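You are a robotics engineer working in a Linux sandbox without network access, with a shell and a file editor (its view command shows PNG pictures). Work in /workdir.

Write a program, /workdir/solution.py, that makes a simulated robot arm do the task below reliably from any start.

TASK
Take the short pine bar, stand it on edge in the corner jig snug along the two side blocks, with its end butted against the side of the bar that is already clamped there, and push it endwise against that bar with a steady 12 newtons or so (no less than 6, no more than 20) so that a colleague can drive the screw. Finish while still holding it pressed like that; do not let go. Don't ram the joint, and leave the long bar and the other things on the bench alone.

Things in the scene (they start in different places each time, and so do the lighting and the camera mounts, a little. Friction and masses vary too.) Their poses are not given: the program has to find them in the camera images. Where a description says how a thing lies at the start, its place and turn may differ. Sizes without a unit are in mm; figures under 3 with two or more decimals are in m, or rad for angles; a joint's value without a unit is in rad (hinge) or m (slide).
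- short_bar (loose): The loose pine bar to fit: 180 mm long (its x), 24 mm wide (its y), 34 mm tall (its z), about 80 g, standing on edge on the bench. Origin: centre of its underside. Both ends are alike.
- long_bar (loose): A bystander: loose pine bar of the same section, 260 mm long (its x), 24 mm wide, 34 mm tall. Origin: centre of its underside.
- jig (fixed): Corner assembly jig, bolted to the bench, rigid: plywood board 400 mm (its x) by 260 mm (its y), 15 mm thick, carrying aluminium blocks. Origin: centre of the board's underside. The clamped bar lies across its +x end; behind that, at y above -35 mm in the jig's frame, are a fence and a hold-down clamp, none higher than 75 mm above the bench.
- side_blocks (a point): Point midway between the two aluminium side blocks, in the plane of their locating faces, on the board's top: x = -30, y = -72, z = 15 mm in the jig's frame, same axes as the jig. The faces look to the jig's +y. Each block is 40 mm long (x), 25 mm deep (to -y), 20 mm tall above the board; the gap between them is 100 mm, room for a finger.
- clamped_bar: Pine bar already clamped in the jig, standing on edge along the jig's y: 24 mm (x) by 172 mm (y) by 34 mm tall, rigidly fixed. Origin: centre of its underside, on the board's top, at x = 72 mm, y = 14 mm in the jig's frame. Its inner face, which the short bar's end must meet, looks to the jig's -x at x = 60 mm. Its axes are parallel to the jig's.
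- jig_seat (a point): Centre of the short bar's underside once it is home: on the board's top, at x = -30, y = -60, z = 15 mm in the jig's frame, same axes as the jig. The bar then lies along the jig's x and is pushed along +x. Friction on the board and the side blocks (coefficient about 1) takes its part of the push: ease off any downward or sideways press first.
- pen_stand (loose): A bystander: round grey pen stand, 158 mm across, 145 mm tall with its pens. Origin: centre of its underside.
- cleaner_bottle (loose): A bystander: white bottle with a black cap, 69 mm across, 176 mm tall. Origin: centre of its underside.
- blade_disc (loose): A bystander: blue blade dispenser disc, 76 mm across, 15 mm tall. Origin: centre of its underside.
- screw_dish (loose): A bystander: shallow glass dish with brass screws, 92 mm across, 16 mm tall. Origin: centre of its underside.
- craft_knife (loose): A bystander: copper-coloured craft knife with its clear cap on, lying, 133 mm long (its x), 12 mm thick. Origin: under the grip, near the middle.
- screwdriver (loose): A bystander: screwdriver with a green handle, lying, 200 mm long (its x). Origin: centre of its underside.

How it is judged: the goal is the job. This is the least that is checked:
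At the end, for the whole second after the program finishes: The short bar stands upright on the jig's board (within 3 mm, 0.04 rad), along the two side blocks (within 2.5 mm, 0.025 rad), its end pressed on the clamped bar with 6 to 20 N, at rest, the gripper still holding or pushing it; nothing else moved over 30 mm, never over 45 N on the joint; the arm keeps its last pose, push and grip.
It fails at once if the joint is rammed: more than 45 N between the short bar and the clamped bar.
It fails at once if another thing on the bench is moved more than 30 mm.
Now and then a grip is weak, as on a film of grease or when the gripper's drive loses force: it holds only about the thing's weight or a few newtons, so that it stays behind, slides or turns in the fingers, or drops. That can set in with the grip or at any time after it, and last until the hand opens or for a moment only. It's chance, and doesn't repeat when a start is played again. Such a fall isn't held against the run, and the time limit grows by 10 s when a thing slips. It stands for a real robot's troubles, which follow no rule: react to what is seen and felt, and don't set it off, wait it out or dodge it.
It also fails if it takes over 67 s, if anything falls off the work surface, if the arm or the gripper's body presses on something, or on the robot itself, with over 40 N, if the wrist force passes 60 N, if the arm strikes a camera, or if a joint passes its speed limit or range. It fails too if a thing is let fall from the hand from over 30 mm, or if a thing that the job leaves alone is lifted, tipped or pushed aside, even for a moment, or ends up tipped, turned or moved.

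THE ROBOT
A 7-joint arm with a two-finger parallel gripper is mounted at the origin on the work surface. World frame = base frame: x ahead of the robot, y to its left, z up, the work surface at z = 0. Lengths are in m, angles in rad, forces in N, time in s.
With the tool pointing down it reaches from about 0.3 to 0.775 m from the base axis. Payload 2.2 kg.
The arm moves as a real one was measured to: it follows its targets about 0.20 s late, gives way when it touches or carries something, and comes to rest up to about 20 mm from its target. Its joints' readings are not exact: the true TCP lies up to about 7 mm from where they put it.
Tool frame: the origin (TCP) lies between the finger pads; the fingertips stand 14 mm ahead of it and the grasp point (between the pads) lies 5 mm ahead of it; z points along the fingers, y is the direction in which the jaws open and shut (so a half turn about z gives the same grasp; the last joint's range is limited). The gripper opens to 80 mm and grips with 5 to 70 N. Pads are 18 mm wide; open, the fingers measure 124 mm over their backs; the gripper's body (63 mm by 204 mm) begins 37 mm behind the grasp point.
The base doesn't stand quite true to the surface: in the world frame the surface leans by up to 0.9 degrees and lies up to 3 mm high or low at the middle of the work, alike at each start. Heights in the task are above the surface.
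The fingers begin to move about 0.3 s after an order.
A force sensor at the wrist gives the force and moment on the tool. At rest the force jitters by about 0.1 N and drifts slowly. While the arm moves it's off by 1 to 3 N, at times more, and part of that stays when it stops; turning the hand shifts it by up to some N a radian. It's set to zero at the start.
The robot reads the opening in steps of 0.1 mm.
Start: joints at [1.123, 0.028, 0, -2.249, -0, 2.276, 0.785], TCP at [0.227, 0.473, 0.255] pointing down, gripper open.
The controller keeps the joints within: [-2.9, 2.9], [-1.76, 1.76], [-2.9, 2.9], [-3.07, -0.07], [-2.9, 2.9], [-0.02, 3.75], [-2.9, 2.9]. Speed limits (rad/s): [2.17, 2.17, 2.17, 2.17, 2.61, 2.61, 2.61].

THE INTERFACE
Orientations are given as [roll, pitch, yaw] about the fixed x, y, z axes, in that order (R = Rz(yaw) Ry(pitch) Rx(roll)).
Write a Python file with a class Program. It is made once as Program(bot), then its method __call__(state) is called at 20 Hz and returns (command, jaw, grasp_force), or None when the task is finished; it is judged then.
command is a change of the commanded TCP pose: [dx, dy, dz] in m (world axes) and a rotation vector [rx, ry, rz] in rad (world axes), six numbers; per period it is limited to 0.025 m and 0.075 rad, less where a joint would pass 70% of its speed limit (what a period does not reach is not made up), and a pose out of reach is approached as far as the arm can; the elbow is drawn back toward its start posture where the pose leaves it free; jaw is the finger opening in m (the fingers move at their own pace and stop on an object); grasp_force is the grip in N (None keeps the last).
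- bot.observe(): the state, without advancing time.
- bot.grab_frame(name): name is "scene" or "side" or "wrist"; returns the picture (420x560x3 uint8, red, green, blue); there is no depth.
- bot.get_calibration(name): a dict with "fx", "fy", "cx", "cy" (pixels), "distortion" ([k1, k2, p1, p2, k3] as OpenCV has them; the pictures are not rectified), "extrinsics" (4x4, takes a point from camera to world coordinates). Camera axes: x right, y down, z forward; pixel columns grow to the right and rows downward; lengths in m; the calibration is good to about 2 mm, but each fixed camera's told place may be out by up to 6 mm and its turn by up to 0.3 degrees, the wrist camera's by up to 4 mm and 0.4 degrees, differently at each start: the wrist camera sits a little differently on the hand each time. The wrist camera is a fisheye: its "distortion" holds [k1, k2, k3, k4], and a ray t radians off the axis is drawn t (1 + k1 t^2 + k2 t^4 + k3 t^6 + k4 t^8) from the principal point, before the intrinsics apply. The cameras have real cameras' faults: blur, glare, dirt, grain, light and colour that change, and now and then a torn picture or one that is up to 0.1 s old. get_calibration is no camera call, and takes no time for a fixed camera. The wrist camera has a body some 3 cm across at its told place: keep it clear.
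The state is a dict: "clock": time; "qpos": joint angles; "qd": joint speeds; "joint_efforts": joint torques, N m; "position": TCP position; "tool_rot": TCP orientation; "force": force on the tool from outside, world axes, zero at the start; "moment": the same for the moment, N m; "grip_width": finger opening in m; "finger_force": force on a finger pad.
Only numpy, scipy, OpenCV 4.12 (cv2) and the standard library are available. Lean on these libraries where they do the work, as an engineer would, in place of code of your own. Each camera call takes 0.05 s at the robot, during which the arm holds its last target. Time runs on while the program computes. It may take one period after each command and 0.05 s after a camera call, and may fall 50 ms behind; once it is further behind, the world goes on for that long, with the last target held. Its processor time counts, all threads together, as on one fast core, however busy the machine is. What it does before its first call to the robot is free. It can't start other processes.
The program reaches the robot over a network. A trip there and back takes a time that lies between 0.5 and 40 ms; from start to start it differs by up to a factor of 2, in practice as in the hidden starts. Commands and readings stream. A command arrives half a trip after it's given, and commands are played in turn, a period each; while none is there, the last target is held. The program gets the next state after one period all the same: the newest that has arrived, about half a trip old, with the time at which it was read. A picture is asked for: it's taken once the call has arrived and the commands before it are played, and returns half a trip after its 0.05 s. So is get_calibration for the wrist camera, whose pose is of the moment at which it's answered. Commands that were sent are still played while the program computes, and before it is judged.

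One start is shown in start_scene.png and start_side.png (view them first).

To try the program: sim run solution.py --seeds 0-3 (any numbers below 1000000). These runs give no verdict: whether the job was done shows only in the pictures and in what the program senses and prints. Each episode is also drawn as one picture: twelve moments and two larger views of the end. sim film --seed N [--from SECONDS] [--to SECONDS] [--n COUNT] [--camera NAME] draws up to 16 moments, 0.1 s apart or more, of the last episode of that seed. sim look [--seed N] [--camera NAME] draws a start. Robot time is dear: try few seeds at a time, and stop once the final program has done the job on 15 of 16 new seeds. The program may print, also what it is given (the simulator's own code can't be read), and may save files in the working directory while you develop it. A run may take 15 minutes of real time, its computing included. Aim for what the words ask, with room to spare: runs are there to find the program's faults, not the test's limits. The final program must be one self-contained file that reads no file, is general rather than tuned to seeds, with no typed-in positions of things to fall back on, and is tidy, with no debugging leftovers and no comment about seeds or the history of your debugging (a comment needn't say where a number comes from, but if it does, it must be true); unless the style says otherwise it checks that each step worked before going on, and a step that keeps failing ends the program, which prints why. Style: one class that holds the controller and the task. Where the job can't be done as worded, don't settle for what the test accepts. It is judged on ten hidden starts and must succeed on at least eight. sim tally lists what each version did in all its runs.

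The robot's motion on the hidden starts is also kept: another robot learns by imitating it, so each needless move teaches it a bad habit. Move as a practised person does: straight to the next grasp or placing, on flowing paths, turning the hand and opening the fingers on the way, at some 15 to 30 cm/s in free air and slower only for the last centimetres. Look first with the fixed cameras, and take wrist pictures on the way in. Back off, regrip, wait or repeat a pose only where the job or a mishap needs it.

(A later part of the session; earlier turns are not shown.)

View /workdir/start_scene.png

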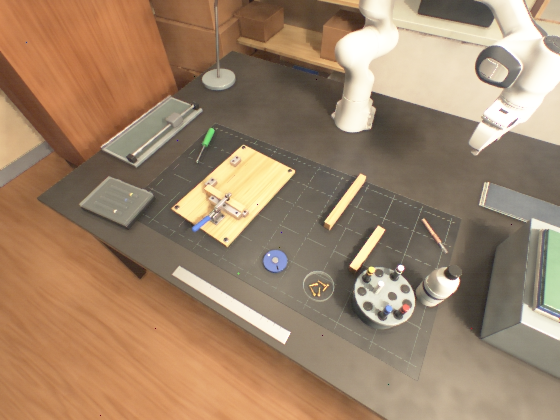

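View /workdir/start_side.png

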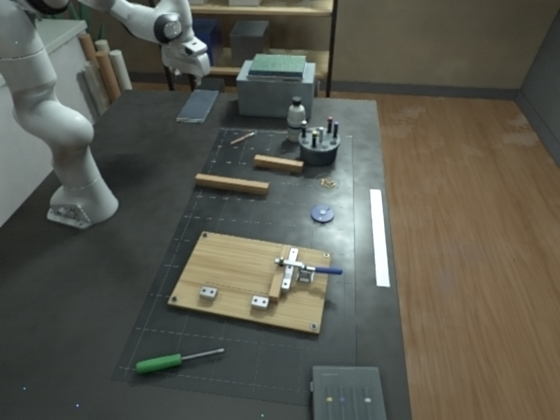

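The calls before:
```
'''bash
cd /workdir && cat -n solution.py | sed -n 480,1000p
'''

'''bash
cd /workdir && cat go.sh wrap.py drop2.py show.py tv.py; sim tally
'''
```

```text
   480	        An integrator takes out the arm's sag; the give of its wrist under load and the friction of
   481	        its joints are fed forward through its springs.
   482	        """
   483	        elapsed = min(self.state["clock"] - self.servo_clock, 0.3)
   484	        self.servo_clock = self.state["clock"]
   485	        error = tracked @ self.between(self.hand, self.expected[1])
   486	        slack = np.repeat([0.0003, 0.0015], 3)
   487	        pace = max(np.linalg.norm(self.between(*pair) * np.repeat([1, 0.25], 3))
   488	                   for pair in (self.expected, (self.reference, self.expected[0]))) / LAG
   489	        self.trim += 2.5 * PERIOD / (1 + (pace / 0.07) ** 2) * (error - np.clip(error, -slack, slack))
   490	        leader = self.reference
   491	        for i, follower in enumerate(self.expected):
   492	            leader = self.expected[i] = self.nudged(follower, -np.expm1(-elapsed / LAG) * self.between(follower, leader))
   493	
   494	        axes, origins = self.joints()
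   495	        J = np.hstack([np.cross(axes, self.hand[:3, 3] - origins), axes]).T
   496	        give = J @ np.linalg.inv(J.T @ TOOL_SPRINGS @ J + JOINT_SPRINGS)
   497	        aimed = self.nudged(self.reference, self.trim + np.r_[0, 0, 0, give[3:] @ J[:3].T @ self.load])
   498	        self.friction = np.clip(self.friction + np.linalg.pinv(J) @ self.between(self.aimed, aimed) / 0.003, -1, 1)
   499	        self.aimed = aimed
   500	        step = self.between(self.commanded, self.nudged(aimed, give @ (JOINT_FRICTION * self.friction)))
   501	        step /= max(1, np.linalg.norm(step[:3]) / 0.024, np.linalg.norm(step[3:]) / 0.072)
   502	        self.commanded = self.nudged(self.commanded, step)
   503	        return step
   504	
   505	    def anchor(self):
   506	        """Make the present pose the reference, without a jump in the command."""
   507	        self.trim -= self.between(self.reference, self.hand)
   508	        self.reference = self.hand
   509	        self.expected = [self.hand, self.hand]
   510	
   511	    def press(self, x=None, y=None, z=None, pitch=False, yaw=False):
   512	        """One period of seeking the given forces along the jig's axes, yielding to moments about those named."""
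   513	        force, moment = self.contact()
   514	        wanted = np.array([x, y, z, None, 0 if pitch else None, 0 if yaw else None], float)
   515	        felt = ~np.isnan(wanted)
   516	        error = np.where(felt, wanted - np.r_[force, moment], 0)
   517	        slack, top = np.repeat([0.3, 0.05], 3), np.repeat([0.025, 0.08], 3)
   518	        rate = np.clip((error - np.clip(error, -slack, slack)) * [0.005, 0.005, 0.005, 0, 0.12, 0.2], -top, top)
   519	        axes = np.kron(np.eye(2), self.jig[:3, :3])
   520	        self.trim += axes @ rate * PERIOD
   521	        self.load += 0.4 * (self.jig[:3, :3] @ force - self.load)
   522	        return self.servo(axes @ np.diag(~felt) @ axes.T)
   523	
   524	    @staticmethod
   525	    def timing(route, speed, end_speed, gently):
   526	        """When to pass each pose of a route: slower in bends, in turns and, if gently, on the last way down."""
   527	        points = route[:, :3, 3]
   528	        steps = np.diff(points, axis=0)
   529	        ds = np.linalg.norm(steps, axis=1).mean() + 1e-9
   530	        turn = Rotation.from_matrix(route[1:, :3, :3] @ route[:-1, :3, :3].transpose(0, 2, 1)).magnitude()
   531	        bend = np.linalg.norm(np.gradient(steps, axis=0), axis=1) / ds ** 2
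   532	        limit = np.minimum(np.minimum(speed, TURN_RATE * ds / (turn + 1e-9)), np.sqrt(ACCELERATION / (bend + 1e-9)))
   533	        if gently:
   534	            left = ds * np.arange(len(turn))[::-1]
   535	            limit = np.minimum(limit, 0.04 + 1.4 * left + 2 * np.linalg.norm(points[1:, :2] - points[-1, :2], axis=1))
   536	        limit = np.r_[0, limit[:-1], end_speed]
   537	        apart = np.abs(np.subtract.outer(np.arange(len(limit)), np.arange(len(limit)))) * ds
   538	        speeds = np.sqrt((limit ** 2 + 2 * ACCELERATION * apart).min(axis=1))
   539	        return np.r_[0, np.cumsum(2 * ds / (speeds[1:] + speeds[:-1]))]
   540	
   541	    def follow(self, route, look=None, heights=(), speed=SPEED, end_speed=0.0):
   542	        """Move along a route. Coming down through each of the heights over its end, look(last) corrects that end."""
   543	        times = self.timing(route, speed, end_speed, gently=look is not None)
   544	        summit = times[route[:, 2, 3].argmax()] + 2 * LAG
   545	        heights, correction, shift = list(heights), np.zeros(6), np.zeros(6)
   546	        for t in np.arange(PERIOD, times[-1] + PERIOD, PERIOD):
   547	            if look and t > 0.6 and np.linalg.norm(self.wrenches(2)[:, :3], axis=1).min() > 10:
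   548	                raise Mishap("the hand has run into something")
   549	            offset = self.hand[:3, 3] - route[-1, :3, 3]
   550	            if heights and t > summit and offset[2] < heights[0] and np.hypot(*offset[:2]) < 0.05:
   551	                heights.pop(0)
   552	                correction = self.between(route[-1], look(not heights))
   553	            shift += 0.35 * (correction - shift)
   554	            place = np.interp(t, times, np.arange(len(times)))
   555	            i = min(int(place), len(route) - 2)
   556	            self.reference = self.nudged(route[i], (place - i) * self.between(route[i], route[i + 1]) + shift)
   557	            yield self.servo()
   558	
   559	    def wait(self, done, seconds):
   560	        """Hold the reference until done() or the time is up; what follows checks the outcome."""
   561	        for _ in range(round(seconds / PERIOD)):
   562	            if done():
   563	                return
   564	            yield self.servo()
   565	
   566	    # ------------------------------------------------------------------ geometry
   567	
   568	    @staticmethod
   569	    def pose(xyz=(0, 0, 0), roll=0.0, pitch=0.0, yaw=0.0):
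   570	        T = np.eye(4)
   571	        T[:3, :3] = Rotation.from_euler("xyz", [roll, pitch, yaw]).as_matrix()
   572	        T[:3, 3] = xyz
   573	        return T
   574	
   575	    @staticmethod
   576	    def apply(T, points):
   577	        return np.asarray(points) @ T[:3, :3].T + T[:3, 3]
   578	
   579	    @staticmethod
   580	    def yaw_of(T):
   581	        return np.arctan2(T[1, 0], T[0, 0])
   582	
   583	    @staticmethod
   584	    def between(A, B):
   585	        """The step that takes pose A to pose B."""
   586	        return np.r_[B[:3, 3] - A[:3, 3], Rotation.from_matrix(B[:3, :3] @ A[:3, :3].T).as_rotvec()]
   587	
   588	    @staticmethod
   589	    def nudged(T, step):
   590	        """T shifted by step[:3] and turned about its own origin by step[3:], in world axes."""
   591	        T = T.copy()
   592	        T[:3, 3] += step[:3]
   593	        T[:3, :3] = cv2.Rodrigues(np.array(step[3:], float))[0] @ T[:3, :3]
   594	        return T
   595	
   596	    # -------------------------------------------------------------------- vision
   597	
   598	    def fixed_views(self):
   599	        """Picture and calibration of each fixed camera; the median of three frames has less grain and no tears."""
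   600	        views = []
   601	        for name in ("scene", "side"):
   602	            a, b, c = (self.bot.grab_frame(name) for _ in range(3))
   603	            median = np.maximum(np.minimum(a, b), np.minimum(np.maximum(a, b), c))
   604	            views.append((median.astype(np.float32), self.bot.get_calibration(name)))
   605	        return views
   606	
   607	    def wrist_view(self):
   608	        """Picture, with the hand blanked out, and calibration; and the hand's pose when it was taken."""
   609	        image = self.bot.grab_frame("wrist")
   610	        earlier, before = self.state["clock"], self.hand
   611	        self.read(self.bot.observe())
   612	        back = PICTURE_AGE / max(self.state["clock"] - earlier, PICTURE_AGE)
   613	        hand = self.nudged(self.hand, back * self.between(self.hand, before))
   614	        view = cv2.medianBlur(image, 3).astype(np.float32), {**self.wrist_lens, "extrinsics": hand @ self.wrist_mount}
   615	        return self.blanked(view, hand, [PALM, *self.fingers(self.state["grip_width"])]), hand
   616	
   617	    def blanked(self, view, T, boxes):
   618	        """The view with NaN wherever the boxes are seen."""
   619	        image, cal = view
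   620	        mask = np.zeros(image.shape[:2], np.uint8)
   621	        rim = np.linspace([(0, 0), (1, 0), (1, 1), (0, 1)], [(1, 0), (1, 1), (0, 1), (0, 0)], 8, axis=1).reshape(-1, 2)
   622	        faces = np.array([np.insert(rim, axis, side, axis=1) for axis in range(3) for side in (0, 1)])
   623	        for lo, hi in boxes:
   624	            for face in self.project(cal, self.apply(T, lo + faces * np.subtract(hi, lo))):
   625	                cv2.fillPoly(mask, [face.astype(np.int32)], 1)
   626	        image = image.copy()
   627	        image[mask > 0] = np.nan
   628	        return image, cal
   629	
   630	    @staticmethod
   631	    def project(cal, points):
   632	        """Pixels of world points."""
   633	        E, k = cal["extrinsics"], cal["distortion"]
   634	        p = (points - E[:3, 3]) @ E[:3, :3]
   635	        if len(k) == 4:
   636	            r = np.hypot(p[..., :1], p[..., 1:2]) + 1e-12
   637	            t = np.arctan2(r, p[..., 2:])
   638	            xy = p[..., :2] / r * t * np.polyval([*k[::-1], 1], t * t)
   639	        else:
   640	            xy = p[..., :2] / p[..., 2:]
   641	            xy = xy * np.polyval([k[4], k[1], k[0], 1], (xy * xy).sum(-1, keepdims=True))
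   642	        return xy * (cal["fx"], cal["fy"]) + (cal["cx"], cal["cy"])
   643	
   644	    def overhead(self, view, height):
   645	        """The picture redrawn on the map, true for whatever lies at that height."""
   646	        image, cal = view
   647	        x, y = np.meshgrid(MAP_X, MAP_Y, indexing="ij")
   648	        uv = self.project(cal, np.dstack([x, y, np.full_like(x, height)])).astype(np.float32)
   649	        return cv2.remap(image, uv, None, cv2.INTER_LINEAR, borderMode=cv2.BORDER_REPLICATE)
   650	
   651	    def wood_map(self, view, height):
   652	        """0 (bench) to 1 (wood): wood is both brighter and redder than the bench."""
   653	        rgb = cv2.GaussianBlur(self.overhead(view, height), (0, 0), 0.7)
   654	        rgb -= np.median(rgb[::3, ::3], axis=(0, 1))
   655	        wood = np.clip(np.minimum(rgb[..., 0], 4 * (rgb[..., 0] - rgb[..., 2])), 0, None)
   656	        return np.clip(2 * wood / np.percentile(wood, 95) - 0.4, 0, 1).astype(np.float32)
   657	
   658	    @staticmethod
   659	    def footprint(box, yaw, x, y, margin=0.0):
   660	        """Mask of the points (x, y), taken from the box's frame origin, that the turned box covers."""
   661	        u, v = x * np.cos(yaw) + y * np.sin(yaw), y * np.cos(yaw) - x * np.sin(yaw)
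   662	        lo, hi = box
   663	        depth = np.minimum(np.minimum(u - lo[0], hi[0] - u), np.minimum(v - lo[1], hi[1] - v))
   664	        return np.clip((depth + margin) / CELL + 0.5, 0, 1)
   665	
   666	    def map_footprint(self, box, T, margin):
   667	        return self.footprint(box, self.yaw_of(T), MAP_X[:, None] - T[0, 3], MAP_Y - T[1, 3], margin)
   668	
   669	    def templates(self, box, gap, rim, count):
   670	        """For each yaw, a kernel that gives the mean on the box less the mean on a rim round it."""
   671	        n = int(np.hypot(box[1][0] + rim, box[1][1] + rim) / CELL) + 1
   672	        x, y = np.mgrid[-n:n + 1, -n:n + 1] * CELL
   673	        kernels = []
   674	        for yaw in np.linspace(-np.pi / 2, np.pi / 2, count, endpoint=False):
   675	            inside = self.footprint(box, yaw, x, y) - self.footprint(box, yaw, x, y, -0.03)
   676	            around = self.footprint(box, yaw, x, y, rim) - self.footprint(box, yaw, x, y, gap)
   677	            kernels.append((yaw, (inside / inside.sum() - around / around.sum()).astype(np.float32)))
   678	        return kernels
   679	
   680	    def match(self, wood, kernels, height):
   681	        """Pose of the best template."""
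   682	        best = (-np.inf, None, None)
   683	        for yaw, kernel in kernels:
   684	            _, score, _, cell = cv2.minMaxLoc(cv2.filter2D(wood, -1, kernel, borderType=cv2.BORDER_CONSTANT))
   685	            if score > best[0]:
   686	                best = (score, yaw, cell)
   687	        _, yaw, (j, i) = best
   688	        return self.pose((MAP_X[i], MAP_Y[j], height), yaw=yaw)
   689	
   690	    @staticmethod
   691	    def hidden(points, eye, boxes):
   692	        """Which points have one of the boxes between them and the eye."""
   693	        hit = np.zeros(len(points), bool)
   694	        ray = eye - points + 1e-12
   695	        for lo, hi in boxes:
   696	            a, b = (np.add(lo, 2e-4) - points) / ray, (np.subtract(hi, 2e-4) - points) / ray
   697	            enter, leave = np.minimum(a, b).max(1), np.maximum(a, b).min(1)
   698	            hit |= (leave > np.maximum(enter, 0)) & (enter < 1)
   699	        return hit
   700	
   701	    def edge_pieces(self, boxes, eye, length):
   702	        """Short pieces of the edges that the eye sees: their ends, their box's centre, if outline, which box."""
   703	        starts, ends, outline, owner = [], [], [], []
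   704	        for n, box in enumerate(np.array(boxes)):
   705	            facing = np.array([eye < box[0], eye > box[1]])
   706	            for axis, i, j in itertools.product(range(3), (0, 1), (0, 1)):
   707	                b, c = (axis + 1) % 3, (axis + 2) % 3
   708	                if facing[i, b] or facing[j, c]:
   709	                    count = max(round((box[1, axis] - box[0, axis]) / length), 3)
   710	                    line = np.empty((count + 1, 3))
   711	                    line[:, axis] = np.linspace(box[0, axis], box[1, axis], count + 1)
   712	                    line[:, b], line[:, c] = box[i, b], box[j, c]
   713	                    starts.append(line[:-1])
   714	                    ends.append(line[1:])
   715	                    outline += [facing[i, b] != facing[j, c]] * count
   716	                    owner += [n] * count
   717	        starts, ends = np.vstack(starts), np.vstack(ends)
   718	        seen = ~self.hidden((starts + ends) / 2, eye, boxes)
   719	        owner = np.array(owner)[seen]
   720	        return starts[seen], ends[seen], np.mean(boxes, axis=1)[owner], np.array(outline)[seen], owner
   721	
   722	    def edges_seen(self, cal, pieces, T, axes):
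   723	        """For each piece: its pixel, its extent, its inward normal, and its pixels across per unit of each axis."""
   724	        a, b, centre = (self.apply(T, points) for points in pieces)
   725	        middle = (a + b) / 2
   726	        motion = axes[:, None, :3] + np.cross(axes[:, None, 3:], middle - T[:3, 3])
   727	        uv, ua, ub, inner, *moved = self.project(
< truncated lines 249-260 >
...remap(image, grid.reshape(-1, len(across), 2), None, cv2.INTER_LINEAR, borderValue=(np.nan,) * 3)
   740	        return colours.reshape(5, len(uv), -1, 3).mean(axis=0)
   741	
   742	    @staticmethod
   743	    def support_at(support, slope, grid):
   744	        """For each step in the grid, the sum over the pieces of the support where that step puts them."""
   745	        width = support.shape[1]
   746	        index = np.clip(grid @ (2 * slope.T).astype(np.float32) + width / 2, 0, width - 1).astype(np.intp)
   747	        return support.take(index + np.arange(len(slope)) * width).sum(axis=1)
   748	
   749	    def best_step(self, strength, slope, steps):
   750	        """The point of a grid of steps that lays the pieces on the strongest edges, widened to suit the grid."""
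   751	        spacing = np.array([np.ptp(values) / max(len(values) - 1, 1) for values in steps])
   752	        play = 2 ** np.log2(1 + np.sqrt(slope ** 2 @ spacing ** 2)).astype(int) - 1
   753	        support = np.sqrt(strength)
   754	        for n in np.unique(play[play > 0]):
   755	            support[play == n] = uniform_filter1d(maximum_filter1d(support[play == n], 2 * n + 1), n + 1)
   756	        grid = np.stack(np.meshgrid(*steps), -1).reshape(-1, len(steps)).astype(np.float32)
   757	        return grid[self.support_at(support, slope, grid).argmax()]
   758	
   759	    def fit(self, view, boxes, T, axes, length, contrast=None):
   760	        """Lay a shape's edges, cut into pieces of the given length, on those in a picture.
   761	
   762	        Each row of axes is a motion (shift, turn) that the shape may make, scaled to how far it
   763	        may be out. A contrast gives, for each box, how far it is warmer and brighter than what is
   764	        round it; then only such outlines count. A grid search finds the right edges and robust
   765	        least squares settles on them. Returns the pose and the share of the pieces borne out.
   766	        """
   767	        image, cal = view
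   768	        *pieces, outline, owner = self.edge_pieces(boxes, self.apply(np.linalg.inv(T), cal["extrinsics"][:3, 3]), length)
   769	
   770	        def measure(step, reach=None):
   771	            uv, along, normal, slope = self.edges_seen(cal, pieces, self.nudged(T, step @ axes), axes)
   772	            needed = 0.9 if reach else 0.2
   773	            reach = reach or int(np.clip(np.linalg.norm(slope, axis=1).max(), 5, 80))
   774	            colours = self.colours_across(image, uv, along, normal, reach)
   775	            if contrast is None:
   776	                strength = np.linalg.norm(colours[:, 4:] - colours[:, :-4], axis=2) * np.where(outline, 1, 0.4)[:, None]
   777	            else:
   778	                light = colours @ np.ones(3, np.float32)
   779	                weights = np.where(outline[:, None], np.array(contrast)[owner], np.nan)
   780	                tone = weights[:, :1] * 1000 * (colours[..., 0] - colours[..., 2]) / (light + 150) + weights[:, 1:] * light / 2
   781	                strength = tone[:, 4:] - tone[:, :-4]
   782	            keep = (np.linalg.norm(along, axis=1) > 1.5) & (np.isfinite(strength).mean(axis=1) > needed)
   783	            return np.fmax(strength[keep], 0).astype(np.float32), slope[keep]
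   784	
   785	        strength, slope = measure(np.zeros(len(axes)))
   786	        if len(slope) < 8:
   787	            return T, 0.0
   788	        counts = 2 * np.clip(np.abs(slope).max(axis=0) / 2.5, 1, {4: 4, 5: 2, 6: 1}.get(len(axes), 6)).astype(int) + 1
   789	        step = self.best_step(strength, slope, [np.linspace(-1, 1, n) for n in counts])
   790	        step = self.best_step(strength, slope, [at + np.linspace(-1, 1, 3) / (n - 1) for at, n in zip(step, counts)])
   791	        for i in range(len(axes)):
   792	            step = self.best_step(strength, slope, [np.linspace(-1, 1, 61) if j == i else [at] for j, at in enumerate(step)])
   793	
   794	        for spread in (3.0, 1.5):
   795	            reach = int(2 * spread)
   796	            strength, slope = measure(step, reach)
   797	            if len(slope) < 8:
   798	                return T, 0.0
   799	            offsets = np.arange(-2 * reach, 2 * reach + 1) / 2
   800	            peaks = strength * (strength == maximum_filter1d(strength, 3))
   801	            peaks[:, [0, -1]] = 0
   802	            rows, k = np.arange(len(peaks)), (peaks * np.exp(-0.5 * (offsets / spread) ** 2)).argmax(axis=1)
   803	            left, top, right = (strength[rows, k + i] for i in (-1, 0, 1))
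   804	            found = offsets[k] + np.clip(0.25 * (right - left) / (np.abs(2 * top - left - right) + 1e-6), -0.5, 0.5)
   805	            clarity, found = np.clip(peaks[rows, k] / 25, 0, 1), found + slope @ step
   806	            for _ in range(4):
   807	                weighted = slope.T * clarity ** 2 / (1 + (2 * (found - slope @ step) / spread) ** 2)
   808	                step = np.linalg.solve(weighted @ slope + 4 * np.eye(len(axes)), weighted @ found)
   809	        return self.nudged(T, step @ axes), np.mean((clarity > 0.2) & (np.abs(found - slope @ step) < 1.5))
   810	
   811	    @staticmethod
   812	    def free(x=0.0, y=0.0, z=0.0, roll=0.0, pitch=0.0, yaw=0.0, frame=np.eye(4)):
   813	        """Axes for fit(): the given spans along and about the axes of a frame."""
   814	        spans = np.array([x, y, z, roll, pitch, yaw])
   815	        return (spans[:, None] * np.kron(np.eye(2), frame[:3, :3].T))[spans > 0]
   816	
   817	    def fit_fixed(self, views, boxes, T, axes, length):
   818	        """Fit in each fixed camera by itself, as they disagree by millimetres, and take the mean."""
   819	        poses, shares = zip(*(self.fit(view, boxes, T, axes, length) for view in views))
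   820	        step = np.average([self.between(T, pose) for pose in poses], axis=0, weights=np.power(shares, 3) + 1e-9)
   821	        return self.nudged(T, step), max(shares)
   822	
   823	    def find_jig(self, views):
   824	        wood = self.wood_map(views[0], 0.015)
   825	        jig = self.match(wood, self.board_templates, 0.0)
   826	        # The board is symmetric; the blocks and the clamp are what is not wood on it.
   827	        jig = min((jig, jig @ self.pose(yaw=np.pi)),
   828	                  key=lambda T: sum((wood * self.map_footprint(b, T, 0.0)).sum() for b in (*BLOCKS, CLAMP)))
   829	        return self.fit_fixed(views, JIG, jig, self.free(0.018, 0.018, yaw=0.07), 0.03)
   830	
   831	    def see_jig(self, view, hand, from_above):
   832	        """Correct the jig's pose by the outlines of its board and blocks; its tilt shows only from well above."""
   833	        if self.held is not None:
   834	            view = self.blanked(view, hand @ self.held, np.array(SHORT_BAR) + [[-0.0015], [0.0015]])
   835	        # Turns are taken about the seat, so that they leave it in place.
   836	        shape, jig = np.array([BOARD, *BLOCKS]) - SEAT, self.jig @ self.pose(SEAT)
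   837	        contrast = [(0.5, 1), (-1, 0), (-1, 0)]
   838	        axes = self.free(0.020, 0.025, 0.008 if from_above else 0.003, yaw=0.04)
   839	        jig, share = self.fit(view, shape, jig, axes, 0.025, contrast)
   840	        if from_above:
   841	            jig, share = self.fit(view, shape, jig, self.free(0.003, 0.003, 0.004, 0.012, 0.008, 0.008), 0.025, contrast)
   842	        if share > 0.5:
   843	            self.jig, self.jig_seen = jig @ self.pose(-SEAT), True
   844	
   845	    def see_held(self):
   846	        """Measure where the bar lies between the fingers; its edges are plain only against the bench."""
   847	        view, hand = self.wrist_view()
   848	        bar = hand @ self.held
   849	        bar, share = self.fit(view, SHORT_BAR, bar, self.free(0.008, 0.005, 0.006, frame=bar), 0.006)
   850	        if share > 0.75:
   851	            self.held = np.linalg.inv(hand) @ bar
   852	            self.jaw_centre = self.held[1, 3]
   853	
   854	    def find_bar(self, views, wood, shape, templates):
   855	        bar = self.match(wood, templates, BAR_H / 2)
   856	        return self.fit_fixed(views, shape, bar, self.free(0.018, 0.014, yaw=0.12, frame=bar), 0.02)
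   857	
   858	    def find_dropped_bar(self, views, wrist, near):
   859	        """Pose and shape (on edge or on its side) of a bar that fell near a point, and how well it shows.
   860	
   861	        On the bench it is told by its colour, on the board by what has changed since the first
   862	        pictures. There its shadow is plainer than itself, so the cameras are brought into line on
   863	        the jig and must agree on its edges.
   864	        """
   865	        board = self.map_footprint(BOARD, self.jig, 0.008)
   866	        evidence = 1 - self.map_footprint(LONG_BAR[0], self.long_bar, 0.012)
   867	        evidence *= np.hypot(MAP_X[:, None] - near[0], MAP_Y - near[1]) < 0.25
   868	        changes = []
   869	        for (now, cal), first in zip(views, self.first_views):
   870	            jig, _ = self.fit(first, JIG, self.first_jig, self.free(0.012, 0.012, yaw=0.02), 0.03)
   871	            cal = {**cal, "extrinsics": self.jig @ np.linalg.inv(jig) @ cal["extrinsics"]}
   872	            changes.append((128 + 150 * np.log((now + 20) / (first[0] + 20)), cal))
   873	            change = cv2.GaussianBlur(self.overhead(changes[-1], 0.035), (0, 0), 0.8).clip(0, 255).astype(np.uint8)
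   874	            change = np.tanh(cv2.absdiff(change, cv2.medianBlur(change, 41)).max(axis=2) / 20)
   875	            evidence *= np.sqrt(board * change + (1 - board) * self.wood_map((now, cal), 0.7 * BAR_H))
   876	        wrist = self.blanked(wrist, self.jig, np.array(JIG[1:]) + [[-0.002], [0.002]])
   877	        found = []
   878	        while len(found) < 3 and not any(share > 0.65 for *_, share in found):
   879	            place = self.nudged(self.match(evidence.astype(np.float32), self.short_templates, 0.0), SURFACE)
   880	            evidence *= 1 - self.map_footprint(SHORT_BAR[0], place, 0.015)
   881	            local = (np.linalg.inv(self.jig) @ place)[:2, 3]
   882	            on_board = (np.abs(local) < BOARD[1][:2]).all()
   883	            if on_board:
   884	                place[:3, 3] = self.apply(self.jig, (*local, BOARD[1][2]))
   885	            found.append(self.dropped_bar_at(place, wrist, changes if on_board else views))
   886	        return max(found, key=lambda option: option[2])
   887	
   888	    def dropped_bar_at(self, place, wrist, views):
   889	        """The best pose and shape for a bar that rests near a place, and how well the wrist camera shows it."""
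   890	        options = [(*self.agreed([wrist, *views], shape, place @ self.pose((0, aside, shape[0][1][2]), yaw=yaw)), shape)
   891	                   for shape in (SHORT_BAR, FALLEN_BAR) for aside in (-0.024, 0, 0.024) for yaw in 0.12 * np.arange(-3, 4)]
   892	        _, bar, shape = max(options, key=lambda option: option[0])
   893	        bar, share = self.fit(wrist, shape, bar, self.free(0.008, 0.004, 0.003, yaw=0.02, frame=bar), 0.012)
   894	        if share < 0.65:
   895	            # One end may have come to rest on something.
   896	            axes = self.free(0.010, 0.006, 0.015, pitch=0.2, yaw=0.03, frame=bar)
   897	            leaning, leaning_share = self.fit(wrist, shape, bar, axes, 0.012)
   898	            if leaning_share > share + 0.25:
   899	                bar, share = leaning, leaning_share
   900	        return bar, shape, share
   901	
   902	    def agreed(self, views, shape, T):
   903	        """Score and pose, near T, at which all the views show the shape's edges, however faintly."""
   904	        axes = self.free(0.033, 0.012, yaw=0.06, frame=T)
   905	        grid = np.array(list(itertools.product(*(np.linspace(-1, 1, n) for n in (19, 19, 9)))), np.float32)
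   906	        score, reach = 0, 60
   907	        for image, cal in views:
   908	            pieces = self.edge_pieces(shape, self.apply(np.linalg.inv(T), cal["extrinsics"][:3, 3]), 0.02)[:3]
   909	            uv, along, normal, slope = self.edges_seen(cal, pieces, T, axes)
   910	            colours = self.colours_across(image, uv, along, normal, reach)
   911	            strength = np.fmax(np.linalg.norm(colours[:, 4:] - colours[:, :-4], axis=2), 0)
   912	            support = np.tanh(maximum_filter1d(strength, 3) / 20)
   913	            score += np.log(self.support_at(support, slope, grid) / len(slope) + 0.05)
   914	        return score.max(), self.nudged(T, grid[score.argmax()] @ axes)
   915	
   916	    def find_tall_things(self, view):
   917	        """Centre, radius and height of the pen stand (a bright rim) and the bottle (a bright column)."""
   918	        x, y = np.meshgrid(MAP_X, MAP_Y, indexing="ij")
   919	        allowed = np.pad(np.hypot(x, y)[18:-18, 18:-18] > 0.3, 18)
   920	        known = np.zeros(view[0].shape[:2], np.float32)
   921	        arm = self.project(view[1], np.vstack([np.zeros(3), self.joints()[1], self.hand[:3, 3]]))
   922	        known = cv2.polylines(known, [arm.astype(np.int32)], False, np.nan, 90), view[1]
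   923	        for T, boxes in ((self.jig, [BOARD]), (self.long_bar, LONG_BAR), (self.bar, SHORT_BAR)):
   924	            known = self.blanked(known, T, np.array(boxes) + [[-0.008], [0.008]])
   925	        allowed &= np.isfinite(self.overhead(known, STAND_RIM))
   926	
   927	        def grey(height, blur):
   928	            return cv2.GaussianBlur(np.log(self.overhead(view, height).min(axis=2) + 20), (0, 0), blur / CELL)
   929	
   930	        def ring(radius, count):
   931	            for a in np.linspace(0, 2 * np.pi, count, endpoint=False):
   932	                yield a, (-round(radius * np.cos(a) / CELL), -round(radius * np.sin(a) / CELL))
   933	
   934	        def best(score):
   935	            i = np.where(allowed, score, -np.inf).argmax()
   936	            return np.array([x.flat[i], y.flat[i]])
   937	
   938	        gx, gy = np.gradient(grey(STAND_RIM, 0.004))
   939	        stand = best(sum(np.roll(np.clip(-gx * np.cos(a) - gy * np.sin(a), -0.06, 0.06), shift, (0, 1))
   940	                         for a, shift in ring(STAND_R, 32)))
   941	        allowed &= np.hypot(x - stand[0], y - stand[1]) > STAND_R + BOTTLE_R - 0.01
   942	        score = 0
   943	        for height in (0.06, 0.115):
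   944	            body = grey(height, 0.004)
   945	            inside, around = (np.sort([np.roll(body, shift, (0, 1)) for _, shift in ring(r * BOTTLE_R, 10)], axis=0)
   946	                              for r in (0.6, 1.5))
   947	            score += inside[2] - around[5]
   948	        # Only round the short bar can the bottle be in the way.
   949	        allowed &= np.hypot(x - self.bar[0, 3], y - self.bar[1, 3]) < 0.5
   950	        score = cv2.GaussianBlur(score, (0, 0), 1.5)
   951	        bottle = best(score)
   952	        self.bs=score[allowed].max()
   953	        return [(stand, STAND_R, STAND_H), (bottle, BOTTLE_R, BOTTLE_H)]
```

```text
cd /workdir; cat solution.py wrap.py $2 > dev.py; sim run dev.py --seeds $1 > log.txt; python3 - <<'P'
import re,os
t=open('log.txt').read()
for b in re.split(r'(?m)^(?=seed \d+:)',t):
    m=re.match(r'seed (\d+):.*?FILE (\S+)',b,re.S)
    if m: os.rename(m[2],'data/run%s.pkl'%m[1])
print('\n'.join(l for l in t.splitlines() if 'FILE' not in l and 'printed:' not in l).replace('(forces smoothed over 0.04 s; joint_speed as a share of its limit)',''))
P


Base=Program
class Program(Base):
    def __init__(s,bot):
        s.L=[]; s.F=[]; s.pics=[]
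        Base.__init__(s,bot)
    def wrist_view(s):
        t0=s.state['clock']; r=Base.wrist_view(s); v=r[0]; s.pics.append((t0,s.state['clock'],v[0],v[1],r[1],s.state['grip_width'])); return r
    def fit(s,view,boxes,T,axes,length,contrast=None):
        r=Base.fit(s,view,boxes,T,axes,length,contrast)
        if len(view[1]['distortion'])==4: s.F.append((len(s.pics)-1,boxes,T,r[0],r[1],axes,length,contrast))
        return r
    def phase(s):
        g=s.steps; n=[]
        while g is not None and hasattr(g,'gi_frame') and g.gi_frame is not None:
            n.append('%s:%d'%(g.gi_code.co_name,g.gi_frame.f_lineno)); g=g.gi_yieldfrom
        return '/'.join(n[1:])
    def __call__(s,st):
        try: r=Base.__call__(s,st)
        except Exception:
            import traceback; print(traceback.format_exc()); r=None
        s.L.append(dict(st=st,ref=s.reference,cmd=s.commanded,exp=s.expected[1],trim=s.trim.copy(),zero=s.zero,jig=getattr(s,'jig',None),held=None if s.held is None else s.held.copy(),ph=s.phase(),jaw=s.jaw))
        if r is None:
            s.final=s.wrist_view()
            import pickle,os
            f='/workdir/data/r%d.pkl'%os.getpid(); pickle.dump(dict(L=s.L,F=s.F,pics=s.pics,mount=s.wrist_mount,extra=getattr(s,'extra',None)),open(f,'wb')); print('FILE',f)
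            if s.held is not None:
                np.set_printoptions(precision=1,suppress=True)
                print('end F,M',s.contact()[0],s.contact()[1]*100,'bar-seat',s.between(s.pose(SEAT),np.linalg.inv(s.jig)@s.hand@s.held)*1e3)
        return r

Base2=Program
class Program(Base2):
    def __call__(s,st):
        if s.held is not None and not hasattr(s,'dropped'):
            k=int(s.jig[0,3]*1e4)%3 if not hasattr(s,'k') else s.k; s.k=k
            if np.linalg.norm(s.off_seat()[:2])<(0.42,0.25,0.15)[k] and s.hand[2,3]>0.09: s.dropped=1; s.jaw=0.03; print('drop',k,st['clock'])
        return Base2.__call__(s,st)
    def find_dropped_bar(s,views,wrist,near):
        r=Base2.find_dropped_bar(s,views,wrist,near); print('found',r[0][:3,3].round(3),'standing' if r[1] is SHORT_BAR else 'fallen',round(r[2],2))
        s.extra=dict(first=s.first_views,now=views,wrist=(wrist,s.hand),at=s.pose((*near,0)),jig=s.jig,long=s.long_bar); return r
from tv import *
np.set_printoptions(precision=1,suppress=True,linewidth=220,floatmode='fixed',formatter={'float':lambda x:'%5.1f'%x})
d=pickle.load(open('data/run%s.pkl'%sys.argv[1],'rb'))
t0,t1,stp=(float(sys.argv[2]),float(sys.argv[3]),int(sys.argv[4])) if len(sys.argv)>2 else (0,0,1)
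for l in d['L'][::stp]:
    st=l['st']
    if not t0<=st['clock']<t1: continue
    H=P.pose(st['position'],*st['tool_rot']); J=l['jig']; w=(l['zero']-np.r_[st['force'],st['moment']]).reshape(2,3); w[1]-=np.cross(H[:3,:3]@[0,0,.21],w[0]); w=w@J[:3,:3]
    if 'seat' in l['ph'] and l['held'] is not None: a='B'; e=P.between(P.pose(SEAT),np.linalg.inv(J)@H@l['held'])
    else: a='e'; e=P.between(l['exp'],H)
    print('%5.2f'%st['clock'],l['ph'][:26].ljust(26),(st['position']*1e3).round().astype(int),a,e*1e3,'F',w[0],'M',w[1]*100,'w%.1f f%.0f'%(st['grip_width']*1e3,st['finger_force']))
ims=[cv2.convertScaleAbs(np.nan_to_num(p[2]),alpha=230/np.nanpercentile(p[2],97)) for p in d['pics']]
for k,boxes,T0,T,sh,*_ in d['F']:
    p=d['pics'][k]; draw(ims[k],p[3],boxes,T,1,(255,0,0) if len(boxes)==1 else (0,0,255))
    print(k,'t %.2f %.2f z %.3f'%(p[0],p[1],p[4][2,3]),'bar' if len(boxes)==1 else 'jig','share %.2f'%sh,'moved',P.between(T0,T)*1e3,'at',T[:3,3]*1e3,'inhand',P.between(P.pose(roll=np.pi),np.linalg.inv(p[4])@T)*1e3 if len(boxes)==1 and p[5]<0.03 else '')
while len(ims)%3: ims.append(ims[0]*0)
cv2.imwrite('pics/w.png',np.vstack([np.hstack(ims[i:i+3]) for i in range(0,len(ims),3)])[...,::-1])
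from util import *
from solution import *
import time,sys
cv2.setNumThreads(1)
class Bot:
    def __init__(s,d): s.d=d; s.k=0
    def observe(s): return s.d['state']
    def grab_frame(s,n): s.k+=1; return s.d[n][s.k%len(s.d[n])]
    def get_calibration(s,n): return s.d[n+'_cal']
P=Program(Bot(load(0)))
def draw(im,cal,boxes,T,s,col=(255,0,0)):
    a,b,*_=P.edge_pieces(boxes,P.apply(np.linalg.inv(T),cal['extrinsics'][:3,3]),0.01)
    for u,v in zip(P.project(cal,P.apply(T,a)),P.project(cal,P.apply(T,b))):
        cv2.line(im,tuple((((u+.5)*s-.5)*16).astype(int)),tuple((((v+.5)*s-.5)*16).astype(int)),col,1,cv2.LINE_AA,4)
if __name__=='__main__':
  ims=[]
  for i in range(16):
    d=load(i); P=Program(Bot(d)); t=time.process_time(); P.survey(); t1=time.process_time(); bar,off,route=P.plan_pick(); t2=time.process_time()
    c1=P.clearance(route,P.undersides([HAND_BODY,HAND_CAMERA,*P.fingers(OPENING)],1)).min()
    P.reference=route[-1]; P.held=np.linalg.inv(route[-1])@bar; r2=P.plan_carry(); t3=time.process_time()
    f=lambda T:'%.3f %.3f y%.3f'%(*T[:2,3],P.yaw_of(T))
    print(i,'jig',f(P.jig),'| L',f(P.long_bar),'| S',f(bar),off,'clear %.3f'%c1,'carry z %.3f'%r2[:,2,3].max(),'t %.2f %.2f %.2f'%(t1-t,t2-t1,t3-t2))
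    print('     bottle',P.tall_things[1][0],P.bs); im=d['scene'][0].copy(); c=d['scene_cal']
    a=np.linspace(0,6.3,30)
    for (p,_,_),r,z in zip(P.tall_things,(STAND_R,0.016),(STAND_RIM,BOTTLE_H)):
        cv2.polylines(im,[(P.project(c,np.c_[p[0]+r*np.cos(a),p[1]+r*np.sin(a),a*0+z])).astype(int)],False,(0,255,0))
    ims.append(im[100:350,170:490])
  cv2.imwrite('pics/t.png',np.vstack([np.hstack(ims[r*4:r*4+4]) for r in range(4)])[...,::-1])
version 1, grab.py: 2 runs, on seeds 0-1; peak wrist force 0 N, highest fall 0 mm, largest shift of a thing to be left alone 0 mm
version 2, grab.py: 14 runs, on seeds 2-15; peak wrist force 0 N, highest fall 0 mm, largest shift of a thing to be left alone 0 mm
version 3, exp1.py: 1 runs, on seeds 1; peak wrist force 1 N, highest fall 0 mm, largest shift of a thing to be left alone 0 mm
version 4, dev.py: 1 runs, on seeds 1; peak wrist force 1 N, highest fall 0 mm, largest shift of a thing to be left alone 0 mm
version 5, dev.py: 1 runs, on seeds 1; peak wrist force 14 N, highest fall 0 mm, largest shift of a thing to be left alone 0 mm
version 6, dev.py: 7 runs, on seeds 2-8; peak wrist force 17 N, highest fall 0 mm, largest shift of a thing to be left alone 0 mm
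version 7, dev.py: 4 runs, on seeds 5-6,9-10; peak wrist force 15 N, highest fall 0 mm, largest shift of a thing to be left alone 0 mm
version 8, dev.py: 6 runs, on seeds 11-16; peak wrist force 2 N, highest fall 99 mm, largest shift of a thing to be left alone 0 mm
version 9, dev.py: 3 runs, on seeds 12-13,15; peak wrist force 12 N, highest fall 95 mm, largest shift of a thing to be left alone 0 mm
version 10, dev.py: 3 runs, on seeds 12-13,15; peak wrist force 16 N, highest fall 87 mm, largest shift of a thing to be left alone 0 mm
The program as it stands hasn't run.
```

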